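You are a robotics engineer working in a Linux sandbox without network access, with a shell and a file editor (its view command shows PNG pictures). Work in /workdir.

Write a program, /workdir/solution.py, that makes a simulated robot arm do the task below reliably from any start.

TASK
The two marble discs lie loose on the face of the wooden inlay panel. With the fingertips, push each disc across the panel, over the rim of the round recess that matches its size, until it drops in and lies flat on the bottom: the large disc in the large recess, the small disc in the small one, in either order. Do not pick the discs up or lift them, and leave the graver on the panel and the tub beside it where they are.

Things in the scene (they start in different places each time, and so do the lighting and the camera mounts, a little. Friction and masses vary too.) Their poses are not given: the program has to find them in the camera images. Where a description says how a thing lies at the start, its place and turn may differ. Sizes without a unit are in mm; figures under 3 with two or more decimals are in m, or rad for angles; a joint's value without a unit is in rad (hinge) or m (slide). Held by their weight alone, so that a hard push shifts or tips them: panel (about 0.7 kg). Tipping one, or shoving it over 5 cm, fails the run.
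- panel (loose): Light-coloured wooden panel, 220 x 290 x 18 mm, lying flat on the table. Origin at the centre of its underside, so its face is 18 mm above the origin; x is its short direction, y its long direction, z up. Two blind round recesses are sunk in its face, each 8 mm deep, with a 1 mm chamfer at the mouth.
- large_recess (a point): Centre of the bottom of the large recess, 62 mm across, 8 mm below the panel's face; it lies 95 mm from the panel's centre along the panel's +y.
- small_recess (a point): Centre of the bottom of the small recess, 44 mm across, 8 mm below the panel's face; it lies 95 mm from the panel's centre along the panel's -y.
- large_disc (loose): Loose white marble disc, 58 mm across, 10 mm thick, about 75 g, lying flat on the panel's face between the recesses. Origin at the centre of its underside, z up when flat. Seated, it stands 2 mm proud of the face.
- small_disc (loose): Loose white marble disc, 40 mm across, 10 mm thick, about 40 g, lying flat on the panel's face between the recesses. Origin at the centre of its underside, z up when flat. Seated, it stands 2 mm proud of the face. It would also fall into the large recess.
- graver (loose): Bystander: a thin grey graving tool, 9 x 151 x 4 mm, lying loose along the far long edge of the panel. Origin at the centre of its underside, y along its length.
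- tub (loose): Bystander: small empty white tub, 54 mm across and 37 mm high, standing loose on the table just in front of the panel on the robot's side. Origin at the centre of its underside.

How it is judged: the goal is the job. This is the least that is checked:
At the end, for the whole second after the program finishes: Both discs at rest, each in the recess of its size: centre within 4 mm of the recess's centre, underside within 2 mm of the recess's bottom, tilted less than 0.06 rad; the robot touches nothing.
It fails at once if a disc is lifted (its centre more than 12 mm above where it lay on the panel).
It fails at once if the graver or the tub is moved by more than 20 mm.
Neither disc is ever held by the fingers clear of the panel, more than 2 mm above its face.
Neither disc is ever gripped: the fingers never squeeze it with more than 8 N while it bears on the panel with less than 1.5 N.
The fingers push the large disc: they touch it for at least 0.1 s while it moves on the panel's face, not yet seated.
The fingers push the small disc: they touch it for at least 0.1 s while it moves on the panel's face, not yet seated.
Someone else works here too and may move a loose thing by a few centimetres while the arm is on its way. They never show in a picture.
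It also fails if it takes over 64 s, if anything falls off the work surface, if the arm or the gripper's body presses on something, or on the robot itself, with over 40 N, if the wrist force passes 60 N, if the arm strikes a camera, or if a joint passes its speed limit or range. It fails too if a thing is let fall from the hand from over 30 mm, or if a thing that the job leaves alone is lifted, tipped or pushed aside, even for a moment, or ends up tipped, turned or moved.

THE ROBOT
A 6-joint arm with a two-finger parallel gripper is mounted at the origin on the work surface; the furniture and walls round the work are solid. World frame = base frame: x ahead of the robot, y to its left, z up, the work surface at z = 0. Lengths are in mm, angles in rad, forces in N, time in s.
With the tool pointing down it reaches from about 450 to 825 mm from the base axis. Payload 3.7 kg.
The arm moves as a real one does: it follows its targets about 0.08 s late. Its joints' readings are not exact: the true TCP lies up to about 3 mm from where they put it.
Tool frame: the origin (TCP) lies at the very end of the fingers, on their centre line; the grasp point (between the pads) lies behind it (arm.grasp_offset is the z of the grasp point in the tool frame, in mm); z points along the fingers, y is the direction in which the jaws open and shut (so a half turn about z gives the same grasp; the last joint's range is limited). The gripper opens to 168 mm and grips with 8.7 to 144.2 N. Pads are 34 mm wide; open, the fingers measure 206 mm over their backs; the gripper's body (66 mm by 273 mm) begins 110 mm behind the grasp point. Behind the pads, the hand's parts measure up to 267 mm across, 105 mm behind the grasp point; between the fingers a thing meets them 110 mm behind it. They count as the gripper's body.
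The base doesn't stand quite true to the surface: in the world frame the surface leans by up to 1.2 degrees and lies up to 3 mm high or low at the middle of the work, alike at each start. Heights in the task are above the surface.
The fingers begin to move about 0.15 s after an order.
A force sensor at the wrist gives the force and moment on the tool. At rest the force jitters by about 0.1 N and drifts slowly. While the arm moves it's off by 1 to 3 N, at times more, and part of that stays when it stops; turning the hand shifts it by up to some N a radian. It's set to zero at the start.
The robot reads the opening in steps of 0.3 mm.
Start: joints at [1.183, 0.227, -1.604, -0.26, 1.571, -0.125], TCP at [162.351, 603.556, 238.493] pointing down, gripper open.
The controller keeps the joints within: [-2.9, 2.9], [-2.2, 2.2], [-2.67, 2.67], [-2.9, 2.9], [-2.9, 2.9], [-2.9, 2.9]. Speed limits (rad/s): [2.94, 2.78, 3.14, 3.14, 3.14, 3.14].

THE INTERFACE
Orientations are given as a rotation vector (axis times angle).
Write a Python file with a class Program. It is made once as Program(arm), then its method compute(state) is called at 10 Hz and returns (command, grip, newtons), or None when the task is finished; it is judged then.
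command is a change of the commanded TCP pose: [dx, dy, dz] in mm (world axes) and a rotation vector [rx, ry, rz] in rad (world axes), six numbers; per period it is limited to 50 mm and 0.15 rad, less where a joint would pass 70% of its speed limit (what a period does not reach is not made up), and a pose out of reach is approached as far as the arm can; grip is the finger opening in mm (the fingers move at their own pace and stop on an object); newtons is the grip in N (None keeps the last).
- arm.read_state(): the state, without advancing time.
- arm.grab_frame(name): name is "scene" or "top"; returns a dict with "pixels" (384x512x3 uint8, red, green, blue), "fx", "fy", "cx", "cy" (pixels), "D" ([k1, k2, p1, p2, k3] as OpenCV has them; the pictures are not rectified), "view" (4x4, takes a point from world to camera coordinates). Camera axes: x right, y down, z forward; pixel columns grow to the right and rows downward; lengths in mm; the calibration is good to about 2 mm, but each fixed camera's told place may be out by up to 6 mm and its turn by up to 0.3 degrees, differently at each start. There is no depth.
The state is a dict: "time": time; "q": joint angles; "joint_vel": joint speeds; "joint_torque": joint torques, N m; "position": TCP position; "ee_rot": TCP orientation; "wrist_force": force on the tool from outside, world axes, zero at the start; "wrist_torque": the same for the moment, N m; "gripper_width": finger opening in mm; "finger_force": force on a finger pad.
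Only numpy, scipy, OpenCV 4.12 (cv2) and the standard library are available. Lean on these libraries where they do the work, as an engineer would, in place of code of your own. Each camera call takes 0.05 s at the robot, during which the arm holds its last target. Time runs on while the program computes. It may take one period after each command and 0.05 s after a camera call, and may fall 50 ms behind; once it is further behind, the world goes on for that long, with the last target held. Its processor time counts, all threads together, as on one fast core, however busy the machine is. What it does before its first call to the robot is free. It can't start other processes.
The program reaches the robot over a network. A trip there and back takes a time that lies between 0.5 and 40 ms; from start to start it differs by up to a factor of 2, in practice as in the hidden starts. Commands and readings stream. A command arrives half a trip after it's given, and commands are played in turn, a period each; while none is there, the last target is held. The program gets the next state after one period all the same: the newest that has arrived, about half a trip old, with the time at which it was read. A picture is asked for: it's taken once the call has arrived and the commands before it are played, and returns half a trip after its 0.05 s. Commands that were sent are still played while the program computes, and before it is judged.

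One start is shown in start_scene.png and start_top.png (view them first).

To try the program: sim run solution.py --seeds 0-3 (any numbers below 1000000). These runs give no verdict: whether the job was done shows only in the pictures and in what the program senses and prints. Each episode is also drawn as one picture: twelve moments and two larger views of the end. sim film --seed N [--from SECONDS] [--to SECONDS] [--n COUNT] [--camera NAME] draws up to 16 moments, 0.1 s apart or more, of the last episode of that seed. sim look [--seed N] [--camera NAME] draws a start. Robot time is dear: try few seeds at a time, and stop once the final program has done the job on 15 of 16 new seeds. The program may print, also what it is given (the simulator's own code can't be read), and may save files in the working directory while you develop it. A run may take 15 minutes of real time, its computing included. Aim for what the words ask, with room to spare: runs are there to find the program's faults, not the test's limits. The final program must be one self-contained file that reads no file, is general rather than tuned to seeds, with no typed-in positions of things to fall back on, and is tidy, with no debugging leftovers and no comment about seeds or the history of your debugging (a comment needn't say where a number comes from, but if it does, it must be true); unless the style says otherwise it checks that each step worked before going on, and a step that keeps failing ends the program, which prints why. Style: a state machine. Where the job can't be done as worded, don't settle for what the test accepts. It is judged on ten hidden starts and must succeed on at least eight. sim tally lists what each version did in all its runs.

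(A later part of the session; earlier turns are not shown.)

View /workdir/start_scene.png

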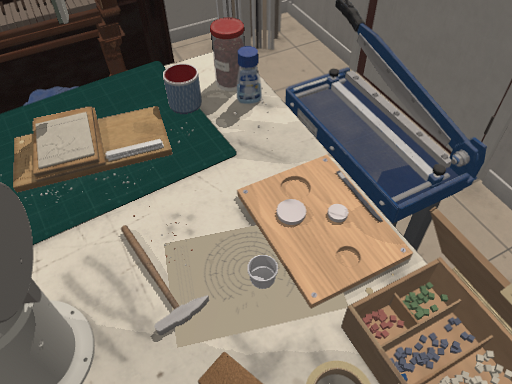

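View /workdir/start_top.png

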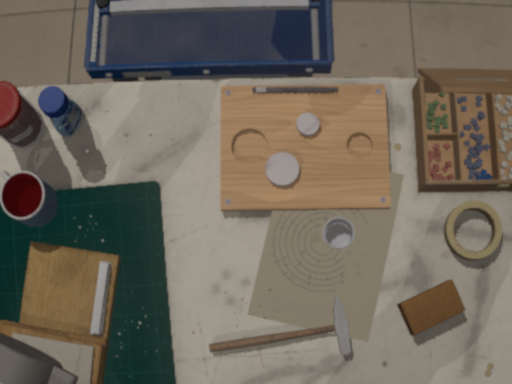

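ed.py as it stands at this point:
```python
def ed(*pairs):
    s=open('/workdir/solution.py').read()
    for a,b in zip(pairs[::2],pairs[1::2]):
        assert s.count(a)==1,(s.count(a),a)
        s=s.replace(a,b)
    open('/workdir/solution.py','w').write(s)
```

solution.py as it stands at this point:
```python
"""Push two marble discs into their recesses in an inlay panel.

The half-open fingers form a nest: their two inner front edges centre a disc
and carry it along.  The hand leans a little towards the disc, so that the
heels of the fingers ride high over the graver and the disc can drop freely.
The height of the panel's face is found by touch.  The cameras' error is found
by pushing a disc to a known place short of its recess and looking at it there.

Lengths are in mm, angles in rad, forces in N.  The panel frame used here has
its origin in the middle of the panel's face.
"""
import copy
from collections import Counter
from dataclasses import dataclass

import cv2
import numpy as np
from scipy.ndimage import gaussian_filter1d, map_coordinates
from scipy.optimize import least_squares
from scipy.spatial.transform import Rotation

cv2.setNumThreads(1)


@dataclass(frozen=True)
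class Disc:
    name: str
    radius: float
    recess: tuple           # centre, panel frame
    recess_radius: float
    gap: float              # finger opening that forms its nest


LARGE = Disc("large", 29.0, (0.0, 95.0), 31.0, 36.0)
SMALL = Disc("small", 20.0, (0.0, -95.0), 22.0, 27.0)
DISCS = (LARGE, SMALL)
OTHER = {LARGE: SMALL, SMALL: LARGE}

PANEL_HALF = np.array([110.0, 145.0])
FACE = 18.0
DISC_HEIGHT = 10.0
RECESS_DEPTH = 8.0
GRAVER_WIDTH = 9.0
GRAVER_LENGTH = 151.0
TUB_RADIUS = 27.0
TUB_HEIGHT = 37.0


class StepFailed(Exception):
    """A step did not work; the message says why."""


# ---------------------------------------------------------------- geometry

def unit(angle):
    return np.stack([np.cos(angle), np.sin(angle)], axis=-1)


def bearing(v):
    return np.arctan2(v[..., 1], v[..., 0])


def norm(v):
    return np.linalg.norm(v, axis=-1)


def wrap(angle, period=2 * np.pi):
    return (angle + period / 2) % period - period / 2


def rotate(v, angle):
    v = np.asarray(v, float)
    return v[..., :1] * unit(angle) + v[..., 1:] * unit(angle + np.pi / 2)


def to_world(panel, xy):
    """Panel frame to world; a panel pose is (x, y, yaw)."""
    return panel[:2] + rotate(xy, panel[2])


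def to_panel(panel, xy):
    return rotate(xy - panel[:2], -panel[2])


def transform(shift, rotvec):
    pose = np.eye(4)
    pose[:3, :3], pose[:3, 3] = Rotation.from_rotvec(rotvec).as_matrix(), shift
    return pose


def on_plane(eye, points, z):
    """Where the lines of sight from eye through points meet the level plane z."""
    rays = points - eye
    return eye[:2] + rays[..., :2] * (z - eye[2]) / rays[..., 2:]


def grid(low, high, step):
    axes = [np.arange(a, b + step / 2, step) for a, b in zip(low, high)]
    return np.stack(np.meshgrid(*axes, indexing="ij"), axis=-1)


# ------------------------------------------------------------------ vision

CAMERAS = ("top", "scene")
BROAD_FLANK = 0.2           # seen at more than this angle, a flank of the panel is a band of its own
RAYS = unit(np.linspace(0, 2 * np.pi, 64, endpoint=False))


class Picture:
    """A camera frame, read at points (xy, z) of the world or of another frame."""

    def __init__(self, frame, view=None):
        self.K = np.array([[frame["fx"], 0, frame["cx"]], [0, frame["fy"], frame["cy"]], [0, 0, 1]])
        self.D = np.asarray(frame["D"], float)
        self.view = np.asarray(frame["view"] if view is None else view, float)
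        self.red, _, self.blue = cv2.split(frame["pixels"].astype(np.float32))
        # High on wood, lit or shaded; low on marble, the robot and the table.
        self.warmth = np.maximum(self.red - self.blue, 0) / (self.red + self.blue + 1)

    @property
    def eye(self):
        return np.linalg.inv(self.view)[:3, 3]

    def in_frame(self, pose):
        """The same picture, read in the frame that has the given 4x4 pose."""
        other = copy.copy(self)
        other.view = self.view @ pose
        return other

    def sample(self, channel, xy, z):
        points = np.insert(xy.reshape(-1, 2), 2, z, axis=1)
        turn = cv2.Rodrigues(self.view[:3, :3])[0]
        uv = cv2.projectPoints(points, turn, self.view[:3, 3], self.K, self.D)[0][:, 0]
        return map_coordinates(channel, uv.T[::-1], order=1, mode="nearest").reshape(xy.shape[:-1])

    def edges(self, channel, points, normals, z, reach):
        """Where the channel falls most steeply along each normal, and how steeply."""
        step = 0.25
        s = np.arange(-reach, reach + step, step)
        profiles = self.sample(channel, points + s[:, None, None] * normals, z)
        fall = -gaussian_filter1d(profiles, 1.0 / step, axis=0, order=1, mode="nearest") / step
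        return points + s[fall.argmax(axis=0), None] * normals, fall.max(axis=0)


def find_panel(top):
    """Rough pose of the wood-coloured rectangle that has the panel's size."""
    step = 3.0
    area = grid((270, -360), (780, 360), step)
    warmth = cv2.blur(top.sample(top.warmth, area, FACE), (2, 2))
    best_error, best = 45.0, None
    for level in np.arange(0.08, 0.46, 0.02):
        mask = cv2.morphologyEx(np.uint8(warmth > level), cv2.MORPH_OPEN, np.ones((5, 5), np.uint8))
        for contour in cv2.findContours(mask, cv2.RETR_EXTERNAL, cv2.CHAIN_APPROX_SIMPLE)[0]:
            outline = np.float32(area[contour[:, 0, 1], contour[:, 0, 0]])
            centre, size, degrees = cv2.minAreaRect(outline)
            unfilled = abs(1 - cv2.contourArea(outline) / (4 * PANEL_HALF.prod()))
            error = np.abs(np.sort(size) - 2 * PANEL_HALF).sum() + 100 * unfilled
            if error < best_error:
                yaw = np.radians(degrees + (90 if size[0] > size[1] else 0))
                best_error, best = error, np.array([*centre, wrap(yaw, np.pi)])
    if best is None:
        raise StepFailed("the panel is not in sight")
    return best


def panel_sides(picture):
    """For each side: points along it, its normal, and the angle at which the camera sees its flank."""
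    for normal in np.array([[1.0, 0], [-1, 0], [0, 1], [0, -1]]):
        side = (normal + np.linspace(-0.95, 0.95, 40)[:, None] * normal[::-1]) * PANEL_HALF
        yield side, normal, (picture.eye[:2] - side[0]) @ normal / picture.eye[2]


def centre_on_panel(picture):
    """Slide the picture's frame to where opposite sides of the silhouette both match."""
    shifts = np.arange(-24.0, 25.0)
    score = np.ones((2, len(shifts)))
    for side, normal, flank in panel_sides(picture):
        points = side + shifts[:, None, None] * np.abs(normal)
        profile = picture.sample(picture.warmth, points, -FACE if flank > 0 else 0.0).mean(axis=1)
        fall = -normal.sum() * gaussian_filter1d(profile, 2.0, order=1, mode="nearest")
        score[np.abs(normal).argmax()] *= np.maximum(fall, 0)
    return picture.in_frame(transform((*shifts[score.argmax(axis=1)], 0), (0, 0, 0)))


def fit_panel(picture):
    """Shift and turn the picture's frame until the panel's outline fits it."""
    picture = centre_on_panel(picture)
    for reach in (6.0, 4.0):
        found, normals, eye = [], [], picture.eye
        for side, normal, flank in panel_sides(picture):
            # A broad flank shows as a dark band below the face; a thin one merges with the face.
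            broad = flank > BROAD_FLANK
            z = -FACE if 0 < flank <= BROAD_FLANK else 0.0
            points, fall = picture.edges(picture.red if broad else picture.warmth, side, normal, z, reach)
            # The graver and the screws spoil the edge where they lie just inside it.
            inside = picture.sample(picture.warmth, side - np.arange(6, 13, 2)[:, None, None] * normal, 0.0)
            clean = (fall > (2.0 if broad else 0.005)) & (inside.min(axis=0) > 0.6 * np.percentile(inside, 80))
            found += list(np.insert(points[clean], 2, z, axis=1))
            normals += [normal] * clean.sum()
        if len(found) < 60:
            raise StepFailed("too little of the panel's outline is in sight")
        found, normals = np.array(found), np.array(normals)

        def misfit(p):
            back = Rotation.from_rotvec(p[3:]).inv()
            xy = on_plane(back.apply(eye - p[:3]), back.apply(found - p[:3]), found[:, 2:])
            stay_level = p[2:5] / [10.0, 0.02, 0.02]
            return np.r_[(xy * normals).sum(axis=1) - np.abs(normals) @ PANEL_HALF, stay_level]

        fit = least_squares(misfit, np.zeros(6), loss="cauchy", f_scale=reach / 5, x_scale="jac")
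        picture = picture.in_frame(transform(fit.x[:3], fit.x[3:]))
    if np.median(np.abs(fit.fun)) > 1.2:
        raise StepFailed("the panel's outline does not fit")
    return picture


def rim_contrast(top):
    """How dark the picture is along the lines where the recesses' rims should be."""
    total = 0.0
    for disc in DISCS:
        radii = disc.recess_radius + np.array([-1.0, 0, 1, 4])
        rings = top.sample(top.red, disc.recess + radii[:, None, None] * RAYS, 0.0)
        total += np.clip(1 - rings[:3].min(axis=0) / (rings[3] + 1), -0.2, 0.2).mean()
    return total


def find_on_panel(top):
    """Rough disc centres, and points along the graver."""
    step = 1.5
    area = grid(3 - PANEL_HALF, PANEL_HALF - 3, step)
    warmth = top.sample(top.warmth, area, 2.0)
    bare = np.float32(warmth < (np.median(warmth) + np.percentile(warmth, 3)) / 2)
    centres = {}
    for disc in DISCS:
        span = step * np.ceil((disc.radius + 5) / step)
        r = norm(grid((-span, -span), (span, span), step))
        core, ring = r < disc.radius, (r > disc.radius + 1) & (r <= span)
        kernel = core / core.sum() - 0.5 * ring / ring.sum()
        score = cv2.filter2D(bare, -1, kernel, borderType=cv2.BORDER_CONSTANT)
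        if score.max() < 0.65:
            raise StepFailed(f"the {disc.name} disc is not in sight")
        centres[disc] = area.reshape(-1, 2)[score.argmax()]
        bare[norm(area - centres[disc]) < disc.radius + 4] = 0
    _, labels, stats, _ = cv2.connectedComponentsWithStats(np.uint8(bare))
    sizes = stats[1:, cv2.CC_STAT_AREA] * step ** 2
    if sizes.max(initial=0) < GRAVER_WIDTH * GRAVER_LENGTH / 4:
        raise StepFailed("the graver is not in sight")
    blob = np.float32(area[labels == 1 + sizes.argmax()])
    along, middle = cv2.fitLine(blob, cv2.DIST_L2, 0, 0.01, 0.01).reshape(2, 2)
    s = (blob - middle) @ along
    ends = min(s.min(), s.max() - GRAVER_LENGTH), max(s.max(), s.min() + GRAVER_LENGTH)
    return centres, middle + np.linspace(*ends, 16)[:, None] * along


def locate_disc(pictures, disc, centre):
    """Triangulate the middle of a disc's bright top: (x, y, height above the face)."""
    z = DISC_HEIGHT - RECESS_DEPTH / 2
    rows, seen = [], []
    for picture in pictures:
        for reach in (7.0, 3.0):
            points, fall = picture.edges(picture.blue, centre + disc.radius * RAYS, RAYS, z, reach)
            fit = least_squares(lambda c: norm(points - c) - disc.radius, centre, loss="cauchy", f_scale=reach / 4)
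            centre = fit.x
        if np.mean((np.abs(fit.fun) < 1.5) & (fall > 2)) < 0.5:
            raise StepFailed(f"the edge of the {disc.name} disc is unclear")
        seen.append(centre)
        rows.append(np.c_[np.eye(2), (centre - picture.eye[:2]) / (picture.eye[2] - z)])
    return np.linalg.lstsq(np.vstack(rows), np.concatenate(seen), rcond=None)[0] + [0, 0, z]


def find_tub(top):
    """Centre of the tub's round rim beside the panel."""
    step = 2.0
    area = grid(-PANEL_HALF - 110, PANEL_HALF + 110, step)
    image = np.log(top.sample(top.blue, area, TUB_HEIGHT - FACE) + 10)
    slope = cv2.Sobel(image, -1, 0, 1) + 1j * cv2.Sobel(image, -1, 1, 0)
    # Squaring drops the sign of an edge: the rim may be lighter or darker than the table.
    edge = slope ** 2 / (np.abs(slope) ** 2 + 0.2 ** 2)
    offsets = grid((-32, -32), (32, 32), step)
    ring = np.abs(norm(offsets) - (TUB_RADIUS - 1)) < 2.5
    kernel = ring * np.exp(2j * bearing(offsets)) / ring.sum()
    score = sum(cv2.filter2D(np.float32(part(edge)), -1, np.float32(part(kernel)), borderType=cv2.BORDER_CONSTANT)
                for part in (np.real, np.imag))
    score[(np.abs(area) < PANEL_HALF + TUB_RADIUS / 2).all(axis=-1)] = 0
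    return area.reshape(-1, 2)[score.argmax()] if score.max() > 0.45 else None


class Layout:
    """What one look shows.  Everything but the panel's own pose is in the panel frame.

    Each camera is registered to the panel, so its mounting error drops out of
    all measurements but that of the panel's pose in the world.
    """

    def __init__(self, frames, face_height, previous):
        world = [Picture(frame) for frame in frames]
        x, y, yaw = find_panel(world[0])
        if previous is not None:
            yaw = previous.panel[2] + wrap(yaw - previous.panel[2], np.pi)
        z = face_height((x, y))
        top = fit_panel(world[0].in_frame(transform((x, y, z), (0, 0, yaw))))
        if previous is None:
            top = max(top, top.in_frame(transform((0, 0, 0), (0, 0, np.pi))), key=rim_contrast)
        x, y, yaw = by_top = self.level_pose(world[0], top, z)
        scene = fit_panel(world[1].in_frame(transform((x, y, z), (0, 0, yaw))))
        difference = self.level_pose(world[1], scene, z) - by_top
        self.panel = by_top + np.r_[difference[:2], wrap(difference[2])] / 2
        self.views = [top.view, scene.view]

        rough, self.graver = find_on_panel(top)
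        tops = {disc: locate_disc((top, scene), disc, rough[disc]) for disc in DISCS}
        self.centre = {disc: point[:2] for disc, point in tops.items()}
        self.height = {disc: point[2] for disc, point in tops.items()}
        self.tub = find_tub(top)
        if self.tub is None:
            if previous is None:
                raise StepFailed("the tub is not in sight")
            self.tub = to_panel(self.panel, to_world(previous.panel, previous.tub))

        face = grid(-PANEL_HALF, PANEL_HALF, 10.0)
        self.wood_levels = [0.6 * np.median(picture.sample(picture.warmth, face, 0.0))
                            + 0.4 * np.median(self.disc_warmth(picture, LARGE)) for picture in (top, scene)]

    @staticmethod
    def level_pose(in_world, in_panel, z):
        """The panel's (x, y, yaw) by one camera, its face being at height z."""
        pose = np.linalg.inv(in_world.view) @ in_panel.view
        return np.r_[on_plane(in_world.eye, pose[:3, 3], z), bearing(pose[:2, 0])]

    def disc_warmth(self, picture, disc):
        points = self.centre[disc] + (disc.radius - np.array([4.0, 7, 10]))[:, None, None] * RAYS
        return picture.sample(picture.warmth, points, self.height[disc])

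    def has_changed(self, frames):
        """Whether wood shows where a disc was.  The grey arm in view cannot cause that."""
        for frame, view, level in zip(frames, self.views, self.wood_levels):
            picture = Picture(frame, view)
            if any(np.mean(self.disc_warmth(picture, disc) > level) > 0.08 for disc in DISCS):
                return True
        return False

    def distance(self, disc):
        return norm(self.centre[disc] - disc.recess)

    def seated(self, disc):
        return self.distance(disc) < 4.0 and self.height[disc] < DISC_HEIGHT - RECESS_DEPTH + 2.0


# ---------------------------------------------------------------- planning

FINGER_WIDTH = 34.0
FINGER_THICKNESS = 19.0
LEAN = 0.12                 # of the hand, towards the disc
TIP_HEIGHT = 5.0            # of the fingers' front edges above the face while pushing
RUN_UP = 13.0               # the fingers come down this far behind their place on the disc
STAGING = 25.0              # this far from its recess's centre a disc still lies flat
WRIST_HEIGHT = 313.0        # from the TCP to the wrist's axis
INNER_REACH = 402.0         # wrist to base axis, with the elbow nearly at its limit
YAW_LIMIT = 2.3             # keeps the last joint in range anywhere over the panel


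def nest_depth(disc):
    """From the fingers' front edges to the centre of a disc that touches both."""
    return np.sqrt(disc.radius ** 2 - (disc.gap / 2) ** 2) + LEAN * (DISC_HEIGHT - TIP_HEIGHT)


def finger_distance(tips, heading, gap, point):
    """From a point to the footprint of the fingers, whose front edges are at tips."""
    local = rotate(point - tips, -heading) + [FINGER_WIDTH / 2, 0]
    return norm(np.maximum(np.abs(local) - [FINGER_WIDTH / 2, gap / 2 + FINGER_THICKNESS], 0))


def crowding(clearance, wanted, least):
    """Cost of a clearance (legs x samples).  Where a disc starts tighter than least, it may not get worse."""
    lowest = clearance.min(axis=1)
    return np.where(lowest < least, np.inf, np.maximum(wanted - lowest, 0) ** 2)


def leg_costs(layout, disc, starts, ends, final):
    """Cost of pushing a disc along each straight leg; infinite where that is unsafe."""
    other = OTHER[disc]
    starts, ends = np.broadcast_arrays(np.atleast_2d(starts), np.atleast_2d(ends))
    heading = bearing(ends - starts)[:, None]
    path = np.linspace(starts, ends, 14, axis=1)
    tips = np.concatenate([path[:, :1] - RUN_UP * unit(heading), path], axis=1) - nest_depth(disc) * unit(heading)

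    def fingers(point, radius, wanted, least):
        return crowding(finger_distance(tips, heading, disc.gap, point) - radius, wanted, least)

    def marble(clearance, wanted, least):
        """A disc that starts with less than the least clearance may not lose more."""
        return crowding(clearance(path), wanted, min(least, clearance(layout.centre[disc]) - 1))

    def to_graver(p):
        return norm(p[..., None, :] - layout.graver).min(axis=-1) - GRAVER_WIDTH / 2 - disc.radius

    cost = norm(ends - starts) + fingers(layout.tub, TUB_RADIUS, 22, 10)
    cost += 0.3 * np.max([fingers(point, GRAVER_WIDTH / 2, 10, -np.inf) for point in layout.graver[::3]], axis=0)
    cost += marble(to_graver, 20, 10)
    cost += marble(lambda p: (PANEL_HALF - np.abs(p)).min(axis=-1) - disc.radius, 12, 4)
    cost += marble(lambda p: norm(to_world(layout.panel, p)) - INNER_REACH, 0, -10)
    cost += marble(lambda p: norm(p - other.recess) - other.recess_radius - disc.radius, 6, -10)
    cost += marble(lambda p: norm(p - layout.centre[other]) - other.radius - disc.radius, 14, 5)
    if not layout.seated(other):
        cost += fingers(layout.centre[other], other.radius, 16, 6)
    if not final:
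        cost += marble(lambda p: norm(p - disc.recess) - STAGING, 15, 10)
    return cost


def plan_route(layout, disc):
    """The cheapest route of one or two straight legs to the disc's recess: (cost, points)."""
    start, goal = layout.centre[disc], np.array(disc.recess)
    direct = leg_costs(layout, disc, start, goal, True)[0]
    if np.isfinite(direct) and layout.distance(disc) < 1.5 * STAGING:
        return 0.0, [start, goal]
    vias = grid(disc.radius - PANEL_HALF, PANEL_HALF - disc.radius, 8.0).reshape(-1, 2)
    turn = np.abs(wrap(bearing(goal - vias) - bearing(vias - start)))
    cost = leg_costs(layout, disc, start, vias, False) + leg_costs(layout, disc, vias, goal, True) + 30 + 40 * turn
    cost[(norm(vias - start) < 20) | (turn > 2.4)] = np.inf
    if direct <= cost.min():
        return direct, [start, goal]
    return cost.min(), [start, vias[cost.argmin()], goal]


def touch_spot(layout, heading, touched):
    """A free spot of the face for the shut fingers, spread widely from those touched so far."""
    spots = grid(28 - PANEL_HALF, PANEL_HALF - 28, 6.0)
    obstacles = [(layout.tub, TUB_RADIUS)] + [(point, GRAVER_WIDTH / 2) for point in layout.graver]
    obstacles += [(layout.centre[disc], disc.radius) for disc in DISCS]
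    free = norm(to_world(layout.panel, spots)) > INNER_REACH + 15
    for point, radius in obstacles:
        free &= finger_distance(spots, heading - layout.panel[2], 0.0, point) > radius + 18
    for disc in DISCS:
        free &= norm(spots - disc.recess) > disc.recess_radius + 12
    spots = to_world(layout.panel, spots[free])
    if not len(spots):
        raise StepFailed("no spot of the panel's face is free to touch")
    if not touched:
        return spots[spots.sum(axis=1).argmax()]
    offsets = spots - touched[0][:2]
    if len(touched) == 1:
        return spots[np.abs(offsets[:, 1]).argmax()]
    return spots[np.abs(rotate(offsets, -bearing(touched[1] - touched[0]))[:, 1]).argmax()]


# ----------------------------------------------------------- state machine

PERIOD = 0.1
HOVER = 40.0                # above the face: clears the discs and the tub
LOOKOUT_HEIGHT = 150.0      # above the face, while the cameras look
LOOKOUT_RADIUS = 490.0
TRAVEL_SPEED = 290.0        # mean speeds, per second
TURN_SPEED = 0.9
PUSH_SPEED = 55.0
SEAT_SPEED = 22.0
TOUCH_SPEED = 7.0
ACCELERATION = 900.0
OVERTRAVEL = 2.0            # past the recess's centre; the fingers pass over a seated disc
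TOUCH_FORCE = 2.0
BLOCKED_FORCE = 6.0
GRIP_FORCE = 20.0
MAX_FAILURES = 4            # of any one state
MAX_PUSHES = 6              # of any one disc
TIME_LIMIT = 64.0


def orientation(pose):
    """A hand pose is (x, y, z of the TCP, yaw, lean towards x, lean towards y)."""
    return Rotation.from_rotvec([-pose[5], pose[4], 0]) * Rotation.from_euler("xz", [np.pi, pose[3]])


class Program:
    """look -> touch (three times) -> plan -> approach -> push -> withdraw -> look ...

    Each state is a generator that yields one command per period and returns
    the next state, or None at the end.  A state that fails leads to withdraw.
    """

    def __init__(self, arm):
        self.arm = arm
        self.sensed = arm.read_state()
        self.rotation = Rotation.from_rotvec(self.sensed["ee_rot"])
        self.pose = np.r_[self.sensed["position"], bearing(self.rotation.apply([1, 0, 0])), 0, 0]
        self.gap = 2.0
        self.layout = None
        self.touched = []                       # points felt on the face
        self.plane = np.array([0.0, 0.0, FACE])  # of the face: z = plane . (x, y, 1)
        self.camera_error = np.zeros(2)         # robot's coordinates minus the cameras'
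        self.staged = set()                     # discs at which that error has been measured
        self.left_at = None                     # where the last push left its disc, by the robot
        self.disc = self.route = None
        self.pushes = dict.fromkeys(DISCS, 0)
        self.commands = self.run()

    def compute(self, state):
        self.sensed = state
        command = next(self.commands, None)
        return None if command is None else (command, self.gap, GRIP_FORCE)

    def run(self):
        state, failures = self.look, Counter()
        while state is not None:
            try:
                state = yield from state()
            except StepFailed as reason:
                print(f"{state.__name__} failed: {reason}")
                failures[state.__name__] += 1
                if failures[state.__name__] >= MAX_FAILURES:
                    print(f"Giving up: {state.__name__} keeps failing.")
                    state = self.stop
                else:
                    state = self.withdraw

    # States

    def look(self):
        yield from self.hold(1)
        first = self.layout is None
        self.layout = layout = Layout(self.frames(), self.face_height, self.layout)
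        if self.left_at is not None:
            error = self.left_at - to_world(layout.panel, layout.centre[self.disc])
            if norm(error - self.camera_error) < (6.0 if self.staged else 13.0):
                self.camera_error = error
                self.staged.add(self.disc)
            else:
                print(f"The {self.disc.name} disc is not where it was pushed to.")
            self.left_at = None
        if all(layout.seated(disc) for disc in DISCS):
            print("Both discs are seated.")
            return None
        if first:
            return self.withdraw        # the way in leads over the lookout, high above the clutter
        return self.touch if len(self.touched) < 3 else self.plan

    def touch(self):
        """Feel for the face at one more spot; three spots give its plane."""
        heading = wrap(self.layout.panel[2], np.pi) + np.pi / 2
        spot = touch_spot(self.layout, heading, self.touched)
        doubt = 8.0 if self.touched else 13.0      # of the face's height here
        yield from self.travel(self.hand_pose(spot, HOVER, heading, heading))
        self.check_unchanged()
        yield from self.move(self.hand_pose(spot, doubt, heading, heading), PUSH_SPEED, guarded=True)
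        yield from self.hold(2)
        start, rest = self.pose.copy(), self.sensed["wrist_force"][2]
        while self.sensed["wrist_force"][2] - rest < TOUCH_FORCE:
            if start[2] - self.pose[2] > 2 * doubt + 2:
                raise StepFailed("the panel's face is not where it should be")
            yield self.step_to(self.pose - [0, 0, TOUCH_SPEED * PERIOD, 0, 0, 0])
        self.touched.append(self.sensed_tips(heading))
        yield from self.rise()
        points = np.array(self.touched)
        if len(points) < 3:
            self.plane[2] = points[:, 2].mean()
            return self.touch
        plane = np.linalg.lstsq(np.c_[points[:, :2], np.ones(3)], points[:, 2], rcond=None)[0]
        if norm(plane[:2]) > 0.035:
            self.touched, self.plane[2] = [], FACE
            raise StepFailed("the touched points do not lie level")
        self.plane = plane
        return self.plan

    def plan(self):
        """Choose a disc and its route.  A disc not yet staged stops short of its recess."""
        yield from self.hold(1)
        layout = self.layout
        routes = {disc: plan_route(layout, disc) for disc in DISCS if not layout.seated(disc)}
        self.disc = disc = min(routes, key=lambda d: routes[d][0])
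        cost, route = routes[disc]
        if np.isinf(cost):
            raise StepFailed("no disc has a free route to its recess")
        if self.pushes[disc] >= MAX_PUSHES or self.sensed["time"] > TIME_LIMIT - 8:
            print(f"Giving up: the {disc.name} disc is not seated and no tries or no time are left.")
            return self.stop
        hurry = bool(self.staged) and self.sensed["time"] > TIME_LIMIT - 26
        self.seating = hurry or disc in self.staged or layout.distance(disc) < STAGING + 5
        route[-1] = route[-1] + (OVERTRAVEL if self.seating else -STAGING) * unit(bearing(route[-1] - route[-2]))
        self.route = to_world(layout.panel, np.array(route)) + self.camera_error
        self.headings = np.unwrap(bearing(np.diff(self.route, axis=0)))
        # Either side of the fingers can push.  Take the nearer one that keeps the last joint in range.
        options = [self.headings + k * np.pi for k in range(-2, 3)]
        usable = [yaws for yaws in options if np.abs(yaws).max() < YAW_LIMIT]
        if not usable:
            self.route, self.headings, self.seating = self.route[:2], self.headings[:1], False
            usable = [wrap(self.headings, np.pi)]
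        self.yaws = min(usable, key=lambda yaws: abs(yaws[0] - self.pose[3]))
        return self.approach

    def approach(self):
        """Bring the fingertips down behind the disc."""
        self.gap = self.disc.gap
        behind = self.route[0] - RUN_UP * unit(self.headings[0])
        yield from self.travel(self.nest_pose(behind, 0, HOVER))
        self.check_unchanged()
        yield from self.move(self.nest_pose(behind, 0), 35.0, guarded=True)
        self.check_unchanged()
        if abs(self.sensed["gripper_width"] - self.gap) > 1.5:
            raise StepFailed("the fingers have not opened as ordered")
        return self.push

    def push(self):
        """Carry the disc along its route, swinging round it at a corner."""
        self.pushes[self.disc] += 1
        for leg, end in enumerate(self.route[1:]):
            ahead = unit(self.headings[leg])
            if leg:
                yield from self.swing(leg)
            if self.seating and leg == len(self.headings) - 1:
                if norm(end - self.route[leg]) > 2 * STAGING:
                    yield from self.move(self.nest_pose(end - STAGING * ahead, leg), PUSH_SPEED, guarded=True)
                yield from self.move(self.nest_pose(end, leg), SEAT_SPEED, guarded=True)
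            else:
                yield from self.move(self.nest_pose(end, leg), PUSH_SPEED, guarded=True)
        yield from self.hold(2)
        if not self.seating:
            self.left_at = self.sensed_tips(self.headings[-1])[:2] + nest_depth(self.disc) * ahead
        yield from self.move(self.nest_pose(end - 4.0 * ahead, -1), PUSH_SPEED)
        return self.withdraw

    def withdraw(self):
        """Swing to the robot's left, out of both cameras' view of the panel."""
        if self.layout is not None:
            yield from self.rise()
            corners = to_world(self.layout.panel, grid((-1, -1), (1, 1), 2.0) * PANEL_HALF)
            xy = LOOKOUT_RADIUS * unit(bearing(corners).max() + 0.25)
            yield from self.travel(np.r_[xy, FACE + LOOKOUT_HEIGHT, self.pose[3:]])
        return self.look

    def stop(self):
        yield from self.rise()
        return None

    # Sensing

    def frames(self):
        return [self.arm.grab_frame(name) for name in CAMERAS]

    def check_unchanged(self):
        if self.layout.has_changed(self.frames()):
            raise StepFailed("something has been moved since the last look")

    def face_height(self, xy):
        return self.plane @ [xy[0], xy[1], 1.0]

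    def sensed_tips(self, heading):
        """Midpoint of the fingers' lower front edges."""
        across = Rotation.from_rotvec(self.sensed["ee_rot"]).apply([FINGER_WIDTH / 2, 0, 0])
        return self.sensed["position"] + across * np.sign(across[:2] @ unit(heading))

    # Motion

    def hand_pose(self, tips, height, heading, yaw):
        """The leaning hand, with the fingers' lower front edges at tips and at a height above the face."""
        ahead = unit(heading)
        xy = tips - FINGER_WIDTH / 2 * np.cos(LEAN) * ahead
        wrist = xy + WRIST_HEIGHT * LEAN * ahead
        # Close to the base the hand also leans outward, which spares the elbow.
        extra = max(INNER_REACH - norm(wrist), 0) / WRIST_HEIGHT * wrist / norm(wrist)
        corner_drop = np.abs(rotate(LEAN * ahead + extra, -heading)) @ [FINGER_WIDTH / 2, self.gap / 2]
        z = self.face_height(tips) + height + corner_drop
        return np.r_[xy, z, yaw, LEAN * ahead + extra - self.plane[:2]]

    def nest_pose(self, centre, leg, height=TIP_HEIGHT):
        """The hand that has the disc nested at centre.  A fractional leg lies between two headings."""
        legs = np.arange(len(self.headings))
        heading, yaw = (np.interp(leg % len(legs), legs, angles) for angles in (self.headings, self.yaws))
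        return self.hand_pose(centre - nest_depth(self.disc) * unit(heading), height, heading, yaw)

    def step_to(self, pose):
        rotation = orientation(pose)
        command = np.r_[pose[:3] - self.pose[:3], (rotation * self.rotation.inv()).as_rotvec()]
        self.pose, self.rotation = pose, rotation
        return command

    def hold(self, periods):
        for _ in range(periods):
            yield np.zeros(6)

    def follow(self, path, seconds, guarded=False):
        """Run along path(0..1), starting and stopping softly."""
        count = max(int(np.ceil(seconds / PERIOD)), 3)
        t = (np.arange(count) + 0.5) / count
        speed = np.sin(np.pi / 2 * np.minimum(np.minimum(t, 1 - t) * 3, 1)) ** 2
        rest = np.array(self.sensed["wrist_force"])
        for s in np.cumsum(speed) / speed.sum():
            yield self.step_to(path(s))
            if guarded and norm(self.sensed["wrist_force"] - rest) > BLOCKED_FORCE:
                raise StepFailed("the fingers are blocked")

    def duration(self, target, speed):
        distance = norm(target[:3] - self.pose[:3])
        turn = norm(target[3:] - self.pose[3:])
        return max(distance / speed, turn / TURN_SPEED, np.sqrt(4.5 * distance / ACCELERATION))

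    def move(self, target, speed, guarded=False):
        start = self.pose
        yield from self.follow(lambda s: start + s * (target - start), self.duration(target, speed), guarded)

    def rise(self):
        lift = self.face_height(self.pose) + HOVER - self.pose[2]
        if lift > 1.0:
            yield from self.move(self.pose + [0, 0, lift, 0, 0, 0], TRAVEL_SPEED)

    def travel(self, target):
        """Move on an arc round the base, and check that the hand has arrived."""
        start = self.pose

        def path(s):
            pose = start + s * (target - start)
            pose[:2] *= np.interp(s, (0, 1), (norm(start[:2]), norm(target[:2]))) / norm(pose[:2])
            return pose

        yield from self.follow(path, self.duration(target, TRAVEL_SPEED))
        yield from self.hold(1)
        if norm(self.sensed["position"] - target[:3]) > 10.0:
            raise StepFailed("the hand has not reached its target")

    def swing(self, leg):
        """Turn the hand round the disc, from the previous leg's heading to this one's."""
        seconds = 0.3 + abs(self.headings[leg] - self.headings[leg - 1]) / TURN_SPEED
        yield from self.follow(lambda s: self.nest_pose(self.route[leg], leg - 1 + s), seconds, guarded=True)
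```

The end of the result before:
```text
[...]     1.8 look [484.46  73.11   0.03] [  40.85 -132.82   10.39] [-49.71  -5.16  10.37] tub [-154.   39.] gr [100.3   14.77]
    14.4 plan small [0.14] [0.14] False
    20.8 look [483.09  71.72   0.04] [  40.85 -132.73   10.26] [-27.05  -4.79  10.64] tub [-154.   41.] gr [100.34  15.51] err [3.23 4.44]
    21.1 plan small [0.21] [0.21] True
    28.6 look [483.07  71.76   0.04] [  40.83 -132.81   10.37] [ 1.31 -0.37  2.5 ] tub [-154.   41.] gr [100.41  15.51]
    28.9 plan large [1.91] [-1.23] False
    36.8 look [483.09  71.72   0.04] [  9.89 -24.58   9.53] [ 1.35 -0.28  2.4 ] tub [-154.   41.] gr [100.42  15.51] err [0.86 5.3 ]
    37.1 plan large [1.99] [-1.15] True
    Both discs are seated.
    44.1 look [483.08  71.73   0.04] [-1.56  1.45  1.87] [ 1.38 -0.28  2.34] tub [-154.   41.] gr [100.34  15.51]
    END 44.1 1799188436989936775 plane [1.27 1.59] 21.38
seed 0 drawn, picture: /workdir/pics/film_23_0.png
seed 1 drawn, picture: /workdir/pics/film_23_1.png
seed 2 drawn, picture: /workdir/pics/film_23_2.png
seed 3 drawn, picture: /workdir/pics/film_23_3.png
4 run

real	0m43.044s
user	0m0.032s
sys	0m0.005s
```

```bash
cd /workdir; python3 - <<'E'
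from ed import ed
ed("TOUCH_SPEED = 7.0","TOUCH_SPEED = 6.0",
" + LEAN * (DISC_HEIGHT - TIP_HEIGHT)"," - NEST_GIVE",
"LEAN = 0.12 ","NEST_GIVE = 1.0             # a disc sits this much deeper than between sharp edges\nLEAN = 0.12 ",
"""        self.tub = find_tub(top)
""","""        # A disc that lies flat on the face shows how far the heights are out.
        flat = [self.height[disc] for disc in DISCS
                if all(norm(self.centre[disc] - d.recess) > TIPPING for d in DISCS)]
        self.height_error = np.mean(flat) - DISC_HEIGHT if flat else previous.height_error if previous else 0.0
        self.tub = find_tub(top)
""",
"""        return self.distance(disc) < 4.0 and self.height[disc] < DISC_HEIGHT - RECESS_DEPTH + 2.0
""","""        above_bottom = self.height[disc] - self.height_error - DISC_HEIGHT + RECESS_DEPTH
        return self.distance(disc) < 4.0 and above_bottom < 1.8
""",
"GRAVER_WIDTH = 9.0","TIPPING = 18.0              # closer than this to a recess's centre, a disc may begin to tip\nGRAVER_WIDTH = 9.0",
"key=lambda d: routes[d][0])","key=lambda d: routes[d][0] + 500 * max(self.pushes[d] - 2, 0))")
E
cat > tp.py <<'E'
from solution import *
rng=np.random.default_rng(0);bad=0;N=0;cs=[]
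while N<400:
    L=Layout.__new__(Layout);L.panel=np.array([rng.uniform(460,550),rng.uniform(5,105),rng.uniform(-.2,.2)])
    L.centre={d:rng.uniform([-72,-108],[50,80]) for d in DISCS};L.height={d:10 for d in DISCS};L.height_error=0
    if norm(L.centre[LARGE]-L.centre[SMALL])<60 or any(norm(L.centre[d]-e.recess)<d.radius+e.recess_radius for d in DISCS for e in DISCS):continue
    L.tub=np.array([-154,rng.uniform(-50,90)]);L.graver=np.c_[np.full(16,100),np.linspace(-75,75,16)+rng.uniform(-30,30)]
    N+=1;c0=dict(L.centre);r={d:plan_route(L,d) for d in DISCS};d=min(r,key=lambda d:r[d][0])
    L.centre[d]=np.array(d.recess);L.height[d]=2;c=plan_route(L,OTHER[d])[0];cs.append(max(c,r[d][0]))
    if np.isinf(cs[-1]):bad+=1;print(L.panel.round(2),[v.round() for v in c0.values()],L.tub.round(),d.name,r[d][0],c)
print(bad,N,np.percentile(np.minimum(cs,9999),[50,90,97]))
E
python3 tp.py; cat solution.py dbg_tail.py > dev.py; sim run dev.py --seeds 8-11
```

```text
[5.2221e+02 9.6300e+01 1.3000e-01] [array([-50.,  33.]), array([-61., -28.])] [-154.    6.] large inf 159.23328956645577
[ 5.2191e+02  8.0900e+01 -1.7000e-01] [array([-26., -47.]), array([-2., 15.])] [-154.  -25.] large inf 109.80039916754141
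[4.8768e+02 4.2410e+01 8.0000e-02] [array([-33.,  -8.]), array([ 7., 40.])] [-154.   -9.] large inf 188.49126978831515
[4.7381e+02 3.4590e+01 1.9000e-01] [array([-66.,  50.]), array([-52., -10.])] [-154.   84.] large inf 99.31089663969553
[5.2345e+02 5.9190e+01 9.0000e-02] [array([-67., -75.]), array([-33., -20.])] [-154.   30.] large inf 81.66272323751697
[4.9786e+02 2.1330e+01 1.6000e-01] [array([-54.,   6.]), array([ -9., -33.])] [-154.  -30.] large inf 62.807894460429424
[ 4.8888e+02  3.9500e+01 -5.0000e-02] [array([ 23., -41.]), array([ 1., 41.])] [-154.   80.] large inf 232.22130937323
[4.9733e+02 5.3520e+01 1.0000e-01] [array([ 33., -34.]), array([30., 45.])] [-154.  -33.] large inf 162.14399842475206
[ 5.0738e+02  3.8180e+01 -1.3000e-01] [array([ -9., -20.]), array([18., 42.])] [-154.   40.] large inf 179.99552665948082
[ 4.8852e+02  9.8820e+01 -1.2000e-01] [array([4., 4.]), array([-38.,  47.])] [-154.  -40.] large inf 152.19763756275174
[4.9739e+02 2.2200e+01 1.5000e-01] [array([-37., -33.]), array([-1., 21.])] [-154.   19.] large inf 116.01604974430387
[ 5.4786e+02  6.4640e+01 -2.0000e-02] [array([-72., -14.]), array([-36., -67.])] [-154.   -2.] large inf 45.08414598584234
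[4.945e+02 9.060e+01 4.000e-02] [array([-11.,   2.]), array([42., 34.])] [-154.   79.] large inf 144.00469802770203
[ 5.221e+02  5.443e+01 -1.400e-01] [array([-24., -33.]), array([-1., 38.])] [-154.    0.] large inf 167.72173426331938
[ 4.9958e+02  9.3760e+01 -1.6000e-01] [array([  4., -10.]), array([-53., -36.])] [-154.  -27.] large inf 125.57800818228213
[ 5.3273e+02  1.7740e+01 -1.7000e-01] [array([-67., -18.]), array([-55.,  47.])] [-154.  -17.] large inf 152.58825909211936
[ 4.7407e+02  8.1290e+01 -1.2000e-01] [array([-59.,  -6.]), array([-23., -56.])] [-154.  -47.] large inf 44.92480266529477
[ 5.0031e+02  6.0310e+01 -1.1000e-01] [array([-13., -28.]), array([ 7., 44.])] [-154.  -34.] large inf 290.25735650937617
[4.7085e+02 6.4200e+01 9.0000e-02] [array([-64., -69.]), array([-58.,  -4.])] [-154.    9.] large inf 146.70781019624167
[4.6691e+02 5.1200e+01 1.3000e-01] [array([16., 18.]), array([-46.,  18.])] [-154.  -47.] large inf 121.46432925289764
[ 4.8039e+02  1.9090e+01 -7.0000e-02] [array([-56., -35.]), array([-14.,  13.])] [-154.   74.] large inf 108.8232558639962
[ 5.3479e+02  5.2100e+01 -3.0000e-02] [array([ -6., -25.]), array([-22.,  46.])] [-154.   48.] large inf 225.6875056364031
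[ 4.850e+02  6.724e+01 -1.000e-02] [array([31., 35.]), array([ -3., -17.])] [-154.  -40.] large inf 78.35118210510134
[5.3423e+02 7.3400e+00 1.0000e-01] [array([ 10., -32.]), array([27., 26.])] [-154.  -25.] large inf 124.16119455290406
[5.0759e+02 7.4970e+01 1.4000e-01] [array([6., 4.]), array([-56.,  -3.])] [-154.   65.] large inf 107.27084906036986
[5.1944e+02 5.2650e+01 3.0000e-02] [array([-0., -5.]), array([-39.,  44.])] [-154.  -48.] large inf 144.04862383824423
[ 5.2971e+02  4.3270e+01 -1.5000e-01] [array([15., 36.]), array([-43.,  17.])] [-154.   32.] large inf 120.26412521396989
[ 5.3659e+02  3.3210e+01 -2.0000e-01] [array([-12., -28.]), array([-18.,  41.])] [-154.   49.] large inf 182.52221402845345
[470.71 103.11  -0.  ] [array([-23.,  33.]), array([ -5., -24.])] [-154.  -45.] large inf 70.95858182746008
[ 5.4539e+02  5.0290e+01 -2.0000e-02] [array([-66., -59.]), array([ -9., -25.])] [-154.   27.] large inf 70.99541633076586
[5.0661e+02 4.8180e+01 1.0000e-02] [array([ -6., -15.]), array([-28.,  50.])] [-154.   29.] large inf 261.84036051231465
[4.692e+02 6.628e+01 1.800e-01] [array([ 9., -2.]), array([49., 44.])] [-154.  -43.] large inf 165.38573938780831
[ 5.3627e+02  6.3990e+01 -1.3000e-01] [array([-25., -24.]), array([ 3., 42.])] [-154.    3.] large inf 239.59356483767436
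33 400 [ 187.19210394  435.13365174 9999.        ]
seed 8: ran (43.73 s, 0.38 s of it while the program computed)
  peaks (forces smoothed over 0.04 s; joint_speed as a share of its limit): {'wrist_N': 11.05, 'joint_speed': 0.32}
  printed:
    0.1 look [462.91  28.28  -0.04] [-42.1  -63.04  10.57] [21.59 70.07 10.73] tub [-154.   43.] gr [100.27  14.03]
    1.9 look [462.89  28.27  -0.04] [-42.05 -62.98  10.5 ] [21.62 70.11 10.67] tub [-153.98   43.01] gr [100.32  14.03]
    15.2 plan small [-1.91] [1.23] False
    21.3 look [461.82  27.51  -0.04] [-41.91 -63.    10.21] [ 8.43 22.24 10.62] tub [-152.   45.] gr [100.11  14.03] err [0.14 2.71]
    21.6 plan small [-1.97] [1.17] True
    28.7 look [461.81  27.51  -0.04] [-41.88 -63.02  10.18] [-1.23 -1.75  1.93] tub [-152.   45.] gr [100.17  14.03]
    29.0 plan large [0.94] [0.94] False
    35.2 look [461.77  27.5   -0.04] [-12.97 -20.41  10.37] [-1.16 -1.75  2.02] tub [-152.   45.] gr [100.16  14.03] err [-0.76  2.9 ]
    35.5 plan large [0.96] [0.96] True
    Both discs are seated.
    42.2 look [461.77  27.48  -0.04] [0.57 1.19 1.99] [-1.17 -1.74  1.98] tub [-152.   45.] gr [100.19  14.03]
    END 42.2 1799188528286245565 plane [1.32 1.58] 21.43
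seed 9: ran (44.48 s, 0.39 s of it while the program computed)
  peaks (forces smoothed over 0.04 s; joint_speed as a share of its limit): {'wrist_N': 10.36, 'joint_speed': 0.29}
  printed:
    0.1 look [507.75  84.07   0.11] [-35.51 -76.02  10.51] [33.59 88.3  10.29] tub [-154.  -21.] gr [101.09  29.04]
    1.8 look [507.75  84.08   0.11] [-35.55 -76.07  10.58] [33.58 88.29 10.33] tub [-154.  -23.] gr [101.04  29.04]
    15.2 plan large [1.24] [1.24] False
    21.4 look [506.52  82.5    0.11] [ -7.68 -18.75  10.1 ] [33.59 88.41 10.21] tub [-154.  -21.] gr [100.98  29.77] err [-1.29 -2.17]
    21.6 plan large [1.29] [1.29] True
    28.4 look [506.54  82.51   0.11] [0.5  0.55 2.05] [33.55 88.36 10.3 ] tub [-154.  -23.] gr [101.05  29.77]
    28.6 plan small [-1.82] [1.32] False
    35.5 look [506.53  82.52   0.11] [0.5  0.52 2.05] [ 8.15 23.5  11.03] tub [-154.  -23.] gr [100.95  29.77] err [-0.18 -1.73]
    35.8 plan small [-1.8] [1.35] True
    Both discs are seated.
    43.0 look [506.53  82.52   0.11] [0.51 0.52 2.07] [-1.43 -2.02  2.54] tub [-154.  -23.] gr [101.02  29.77]
    END 43.0 1799188528335464080 plane [1.21 1.6 ] 21.44
seed 10: ran (48.67 s, 0.34 s of it while the program computed)
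  peaks (forces smoothed over 0.04 s; joint_speed as a share of its limit): {'wrist_N': 10.05, 'joint_speed': 0.32}
  printed:
    0.1 look [545.15   6.36  -0.14] [ 37.31 -90.88  10.9 ] [-58.59  47.71  10.99] tub [-154.  -47.] gr [100.89  20.05]
    2.0 look [545.14   6.36  -0.14] [ 37.34 -90.89  10.88] [-58.63  47.7   11.07] tub [-154.  -47.] gr [100.98  20.05]
    15.9 plan large [1.82] [1.82] False
    22.4 look [544.12   5.34  -0.14] [ 10.08 -18.94  10.6 ] [-58.62  47.75  10.99] tub [-154.  -47.] gr [100.98  20.05] err [ 0.2  -2.68]
    22.6 plan large [1.92] [1.92] True
    29.5 look [544.13   5.35  -0.14] [-1.44  0.5   2.44] [-58.66  47.69  11.07] tub [-154.  -47.] gr [100.94  20.03]
    29.8 plan small [-1.2  -0.55] [-1.2  -0.55] False
    39.7 look [544.13   5.35  -0.14] [-1.42  0.54  2.39] [-23.57   9.87  11.1 ] tub [-154.  -47.] gr [100.91  20.03] err [ 0.79 -2.56]
    39.9 plan small [-0.54] [-0.54] True
    Both discs are seated.
    47.1 look [544.12   5.34  -0.14] [-1.43  0.53  2.4 ] [ 0.75 -1.53  2.61] tub [-154.  -47.] gr [100.93  20.03]
    END 47.1 1799188528351426652 plane [1.2  1.61] 21.40
seed 11: ran (51.07 s, 0.39 s of it while the program computed)
  peaks (forces smoothed over 0.04 s; joint_speed as a share of its limit): {'wrist_N': 10.76, 'joint_speed': 0.37}
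  printed:
    0.1 look [495.27  24.71  -0.19] [ -66.59 -184.58   10.37] [-67.07 102.72  10.64] tub [-154.   59.] gr [ 99.5 -20.5]
    1.9 look [495.26  24.71  -0.19] [ -66.6  -184.58   10.42] [-67.05 102.74  10.66] tub [-156.   61.] gr [ 99.47 -20.5 ]
    15.4 plan small [-0.83 -2.08] [-0.83 -2.08] False
    26.0 look [494.4   23.75  -0.19] [ -66.53 -184.7    10.42] [ 0.19 19.38 10.73] tub [-154.   61.] gr [ 99.43 -20.5 ] err [9.5  3.11]
    26.3 plan small [-1.77] [-1.77] True
    33.4 look [494.37  23.73  -0.19] [ -66.5  -184.67   10.35] [-1.05 -1.46  1.49] tub [-156.   61.] gr [ 99.42 -20.5 ]
    33.6 plan large [1.04] [-2.1] False
    42.3 look [494.38  23.72  -0.19] [ -7.67 -22.67  10.7 ] [-1.03 -1.45  1.47] tub [-150.   57.] gr [ 99.49 -20.5 ] err [8.75 2.72]
    42.6 plan large [1.06] [-2.08] True
    Both discs are seated.
    49.5 look [494.37  23.71  -0.19] [-0.06  1.99  2.13] [-1.01 -1.43  1.46] tub [-150.   57.] gr [ 99.53 -20.5 ]
    END 49.5 1799188528324966043 plane [1.27 1.65] 21.36
seed 8 drawn, picture: /workdir/pics/film_27_8.png
seed 9 drawn, picture: /workdir/pics/film_27_9.png
seed 10 drawn, picture: /workdir/pics/film_27_10.png
seed 11 drawn, picture: /workdir/pics/film_27_11.png
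4 run
```

```bash
cd /workdir; cat > t3.py <<'E'
from solution import *
import solution,pickle
L=Layout.__new__(Layout);L.panel=np.array([488,98,-.12]);L.centre={LARGE:np.array([4.,4]),SMALL:np.array([-38.,47])};L.height={d:10 for d in DISCS};L.height_error=0
L.tub=np.array([-154,-40]);L.graver=np.c_[np.full(16,100),np.linspace(-75,75,16)]
print(plan_route(L,LARGE))
o=solution.crowding
def c(cl,w,l):print(cl.min().round(1),w,l,end=' | ');return o(cl,w,l)
solution.crowding=c
print(leg_costs(L,LARGE,L.centre[LARGE],np.array([45.,45]),False),leg_costs(L,LARGE,np.array([45.,45]),np.array([0.,95]),True))
log,fr=pickle.load(open('data/run_1799188528324966043.pkl','rb'))
fr=[f for f in fr if f[1]=='look']
cv2.imwrite('a.png',np.vstack([np.hstack([cv2.resize(f[2][k]['pixels'][90:330,170:450,::-1],None,fx=2.4,fy=2.4) for f in (fr[0],fr[-3],fr[-1])]) for k in(0,1)]))
E
python3 t3.py
```

View /workdir/a.png

```text
(np.float64(inf), [array([4., 4.]), array([ 0., 95.])])
59.0 22 10 | 82.2 10 -inf | 61.0 10 -inf | 43.4 10 -inf | 41.2 10 -inf | 56.2 10 -inf | 77.3 10 -inf | 21.5 20 10 | 36.0 12 4 | 100.8 0 -10 | 48.1 6 -10 | 11.1 14 5 | 3.1 16 6 | 42.3 15 10 | 142.5 22 10 | 52.8 10 -inf | 30.5 10 -inf | 8.2 10 -inf | -4.5 10 -inf | -0.6 10 -inf | 19.5 10 -inf | 21.5 20 10 | 21.0 12 4 | 133.1 0 -10 | 96.1 6 -10 | 11.4 14 5 | 6.0 16 6 | [inf] [236.8473988]
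```

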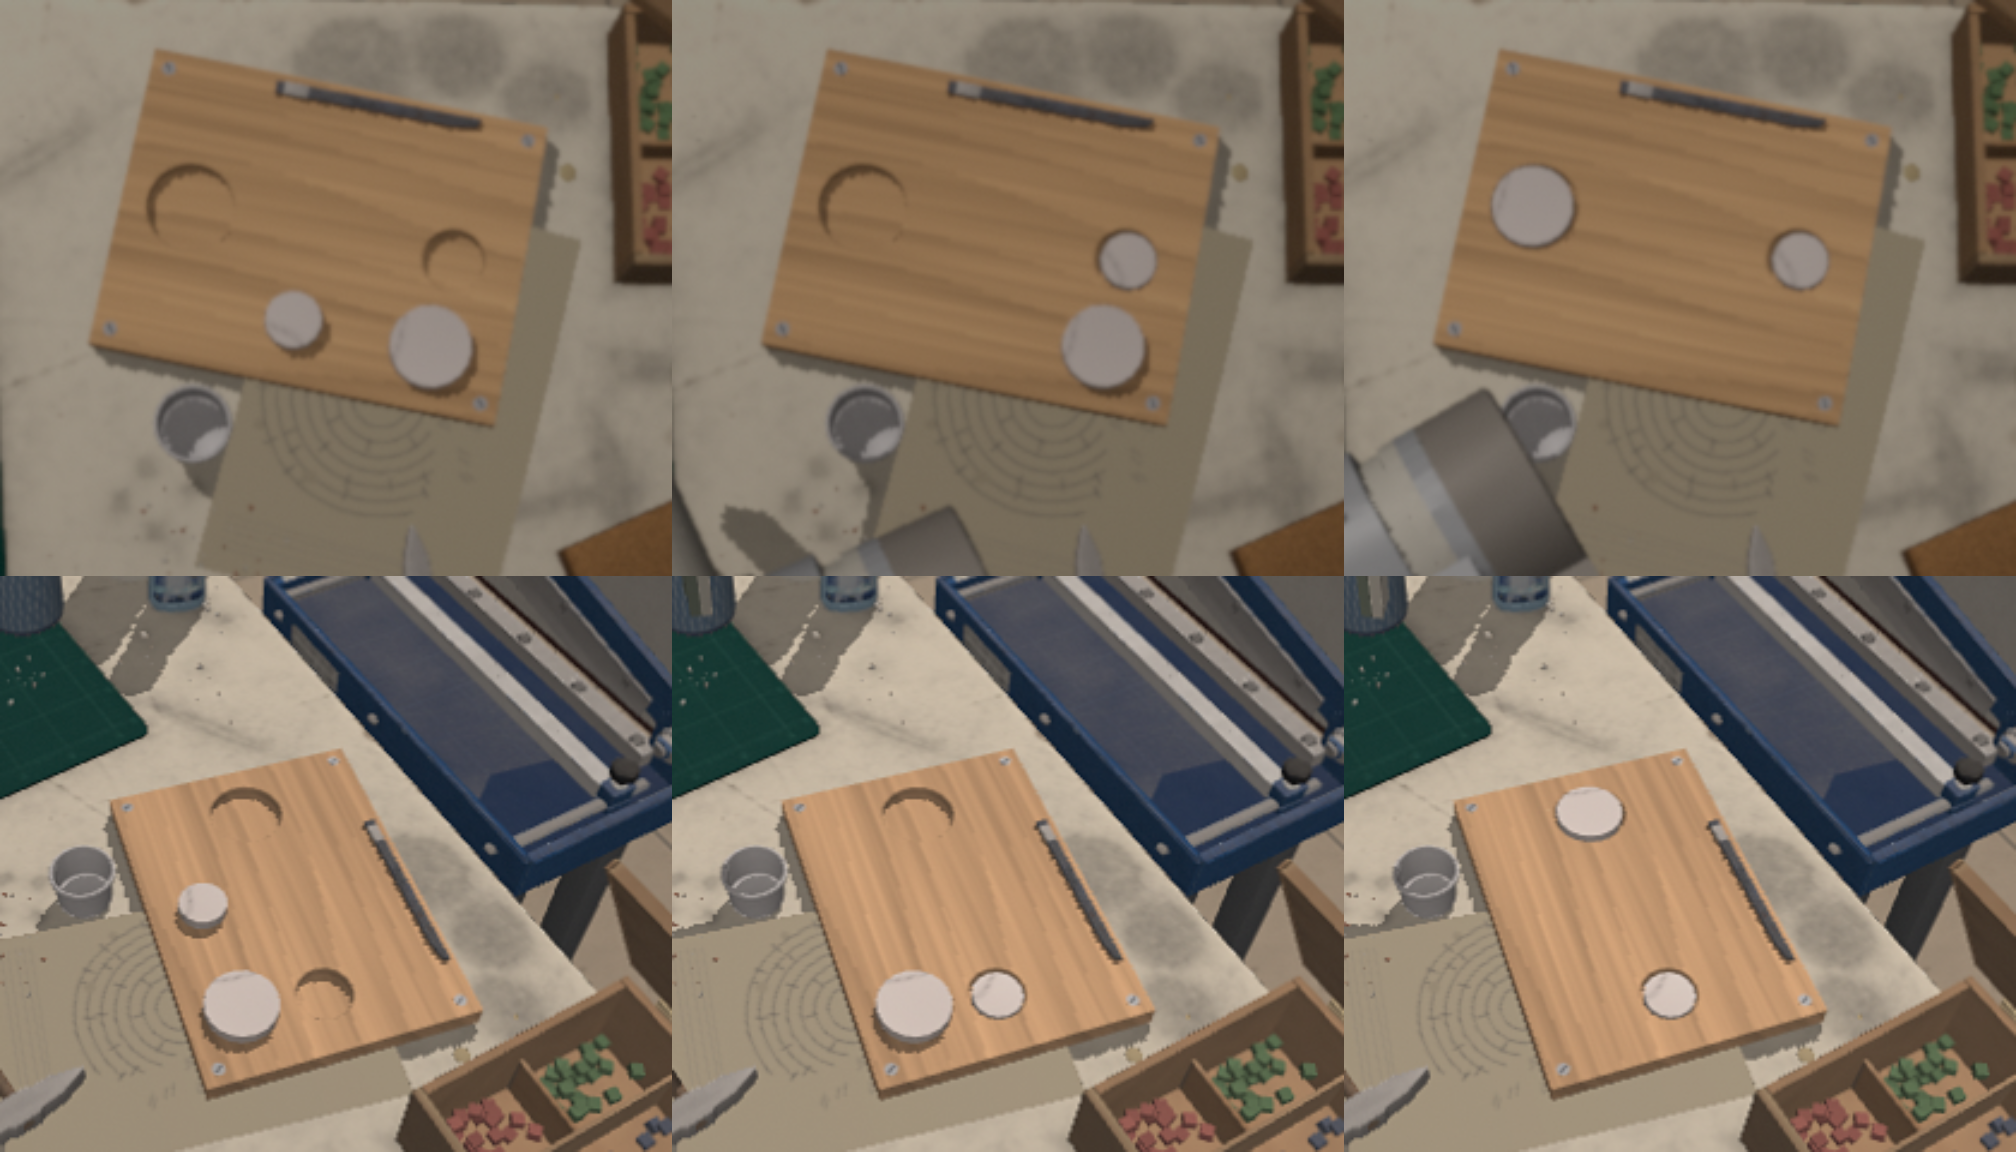

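```bash
cd /workdir; python3 - <<'E'
from ed import ed
ed("FACE + LOOKOUT_HEIGHT, self.pose[3:]])","FACE + LOOKOUT_HEIGHT, self.pose[3], 0, 0])",
"bearing(corners).max() + 0.25","bearing(corners).max() + 0.27",
"""        self.plane = plane
        return self.plan""","""        self.plane = plane
        return self.withdraw""",
"TIME_LIMIT - 26","TIME_LIMIT - 30",
'''"""Cost of a clearance (legs x samples).  Where a disc starts tighter than least, it may not get worse."""''','''"""Cost of each leg's lowest clearance (legs x samples): none above wanted, infinite below least."""''',
"other.radius - disc.radius, 14, 5)","other.radius - disc.radius,\n                   14, 5 if layout.seated(other) else 0)",
"""        cost += fingers(layout.centre[other], other.radius, 16, 6)
""","""        # At a pinch the fingers may brush past the other disc, but they must not land on it.
        landing = finger_distance(tips[:, :1], heading, disc.gap, layout.centre[other]) - other.radius
        cost += fingers(layout.centre[other], other.radius, 16, -6) + crowding(landing, 10, 6)
""",
"""    turn = np.abs(wrap(bearing(goal - vias) - bearing(vias - start)))
    cost = leg_costs(layout, disc, start, vias, False) + leg_costs(layout, disc, vias, goal, True) + 30 + 40 * turn
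    cost[(norm(vias - start) < 20) | (turn > 2.4)] = np.inf
""","""    cost = leg_costs(layout, disc, start, vias, False) + leg_costs(layout, disc, vias, goal, True)
    cost += corner_costs(layout, disc, vias, bearing(vias - start), bearing(goal - vias))
    cost[norm(vias - start) < 20] = np.inf
""",
"def plan_route(","""def corner_costs(layout, disc, corners, before, after):
    \"\"\"Cost of swinging the fingers round the disc at each corner, from one heading to the next.\"\"\"
    turn = wrap(after - before)
    heading = np.linspace(before, before + turn, 9, axis=1)
    tips = corners[:, None] - nest_depth(disc) * unit(heading)
    cost = 30 + 40 * np.abs(turn) + crowding(finger_distance(tips, heading, disc.gap, layout.tub) - TUB_RADIUS, 22, 10)
    other = OTHER[disc]
    if not layout.seated(other):
        cost += crowding(finger_distance(tips, heading, disc.gap, layout.centre[other]) - other.radius, 10, 0)
    return cost


def plan_route(""")
E
python3 tp.py | tail -8
cat > tc.py <<'E'
import pickle,glob
from solution import *
for p in sorted(glob.glob('data/run*'))[1:]:
    log,fr=pickle.load(open(p,'rb'));L=None;out=[]
    for i,(t,n,f,pl) in enumerate(fr):
        if n=='look':L=Layout(f,lambda xy:pl@[*xy,1],L)
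        elif n=='approach' and fr[i-1][1]!='approach':
            pos=min(log,key=lambda l:abs(l[0]['time']-t))[0]['position']
            d=min(DISCS,key=lambda d:norm(to_world(L.panel,L.centre[d])-pos[:2])-d.radius);c=L.centre[d].copy();k=k2=0
            base=max(np.mean(L.disc_warmth(Picture(a,v),e)>lv) for ff in (f,fr[i+1][2]) for a,v,lv in zip(ff,L.views,L.wood_levels) for e in DISCS)
            for a in np.arange(12)*np.pi/6:
                L.centre[d]=c+20*unit(a);h=L.has_changed(f);k+=h;k2+=h or L.has_changed(fr[i+1][2])
            L.centre[d]=c;out.append((d.name[0],k,k2,round(float(base),2)))
    print(out)
E
python3 tc.py
```

```text
[ 5.3659e+02  3.3210e+01 -2.0000e-01] [array([-12., -28.]), array([-18.,  41.])] [-154.   49.] large inf 182.52221402845345
1 400 [188.04493319 377.92156027 611.51785287]
[('l', 8, 9, 0.0), ('l', 11, 12, 0.0), ('s', 12, 12, 0.0), ('s', 12, 12, 0.0)]
[('l', 10, 10, 0.0), ('l', 10, 10, 0.0), ('s', 12, 12, 0.0), ('s', 12, 12, 0.0)]
[('s', 12, 12, 0.0), ('s', 12, 12, 0.0), ('l', 8, 8, 0.0), ('l', 12, 12, 0.0)]
[('s', 4, 4, 0.0), ('s', 6, 6, 0.0), ('l', 9, 9, 0.0), ('l', 8, 8, 0.0)]
[('l', 10, 11, 0.0), ('l', 9, 9, 0.0), ('s', 12, 12, 0.0), ('s', 12, 12, 0.0)]
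[('s', 12, 12, 0.0), ('s', 12, 12, 0.0), ('l', 12, 12, 0.01), ('l', 12, 12, 0.01)]
[('s', 12, 12, 0.0), ('s', 12, 12, 0.0), ('l', 10, 10, 0.0), ('l', 9, 10, 0.0)]
[('l', 12, 12, 0.0), ('l', 12, 12, 0.0), ('s', 12, 12, 0.0), ('s', 12, 12, 0.0)]
[('l', 9, 9, 0.0), ('l', 9, 9, 0.0), ('s', 12, 12, 0.0), ('s', 0, 0, 0.0)]
```

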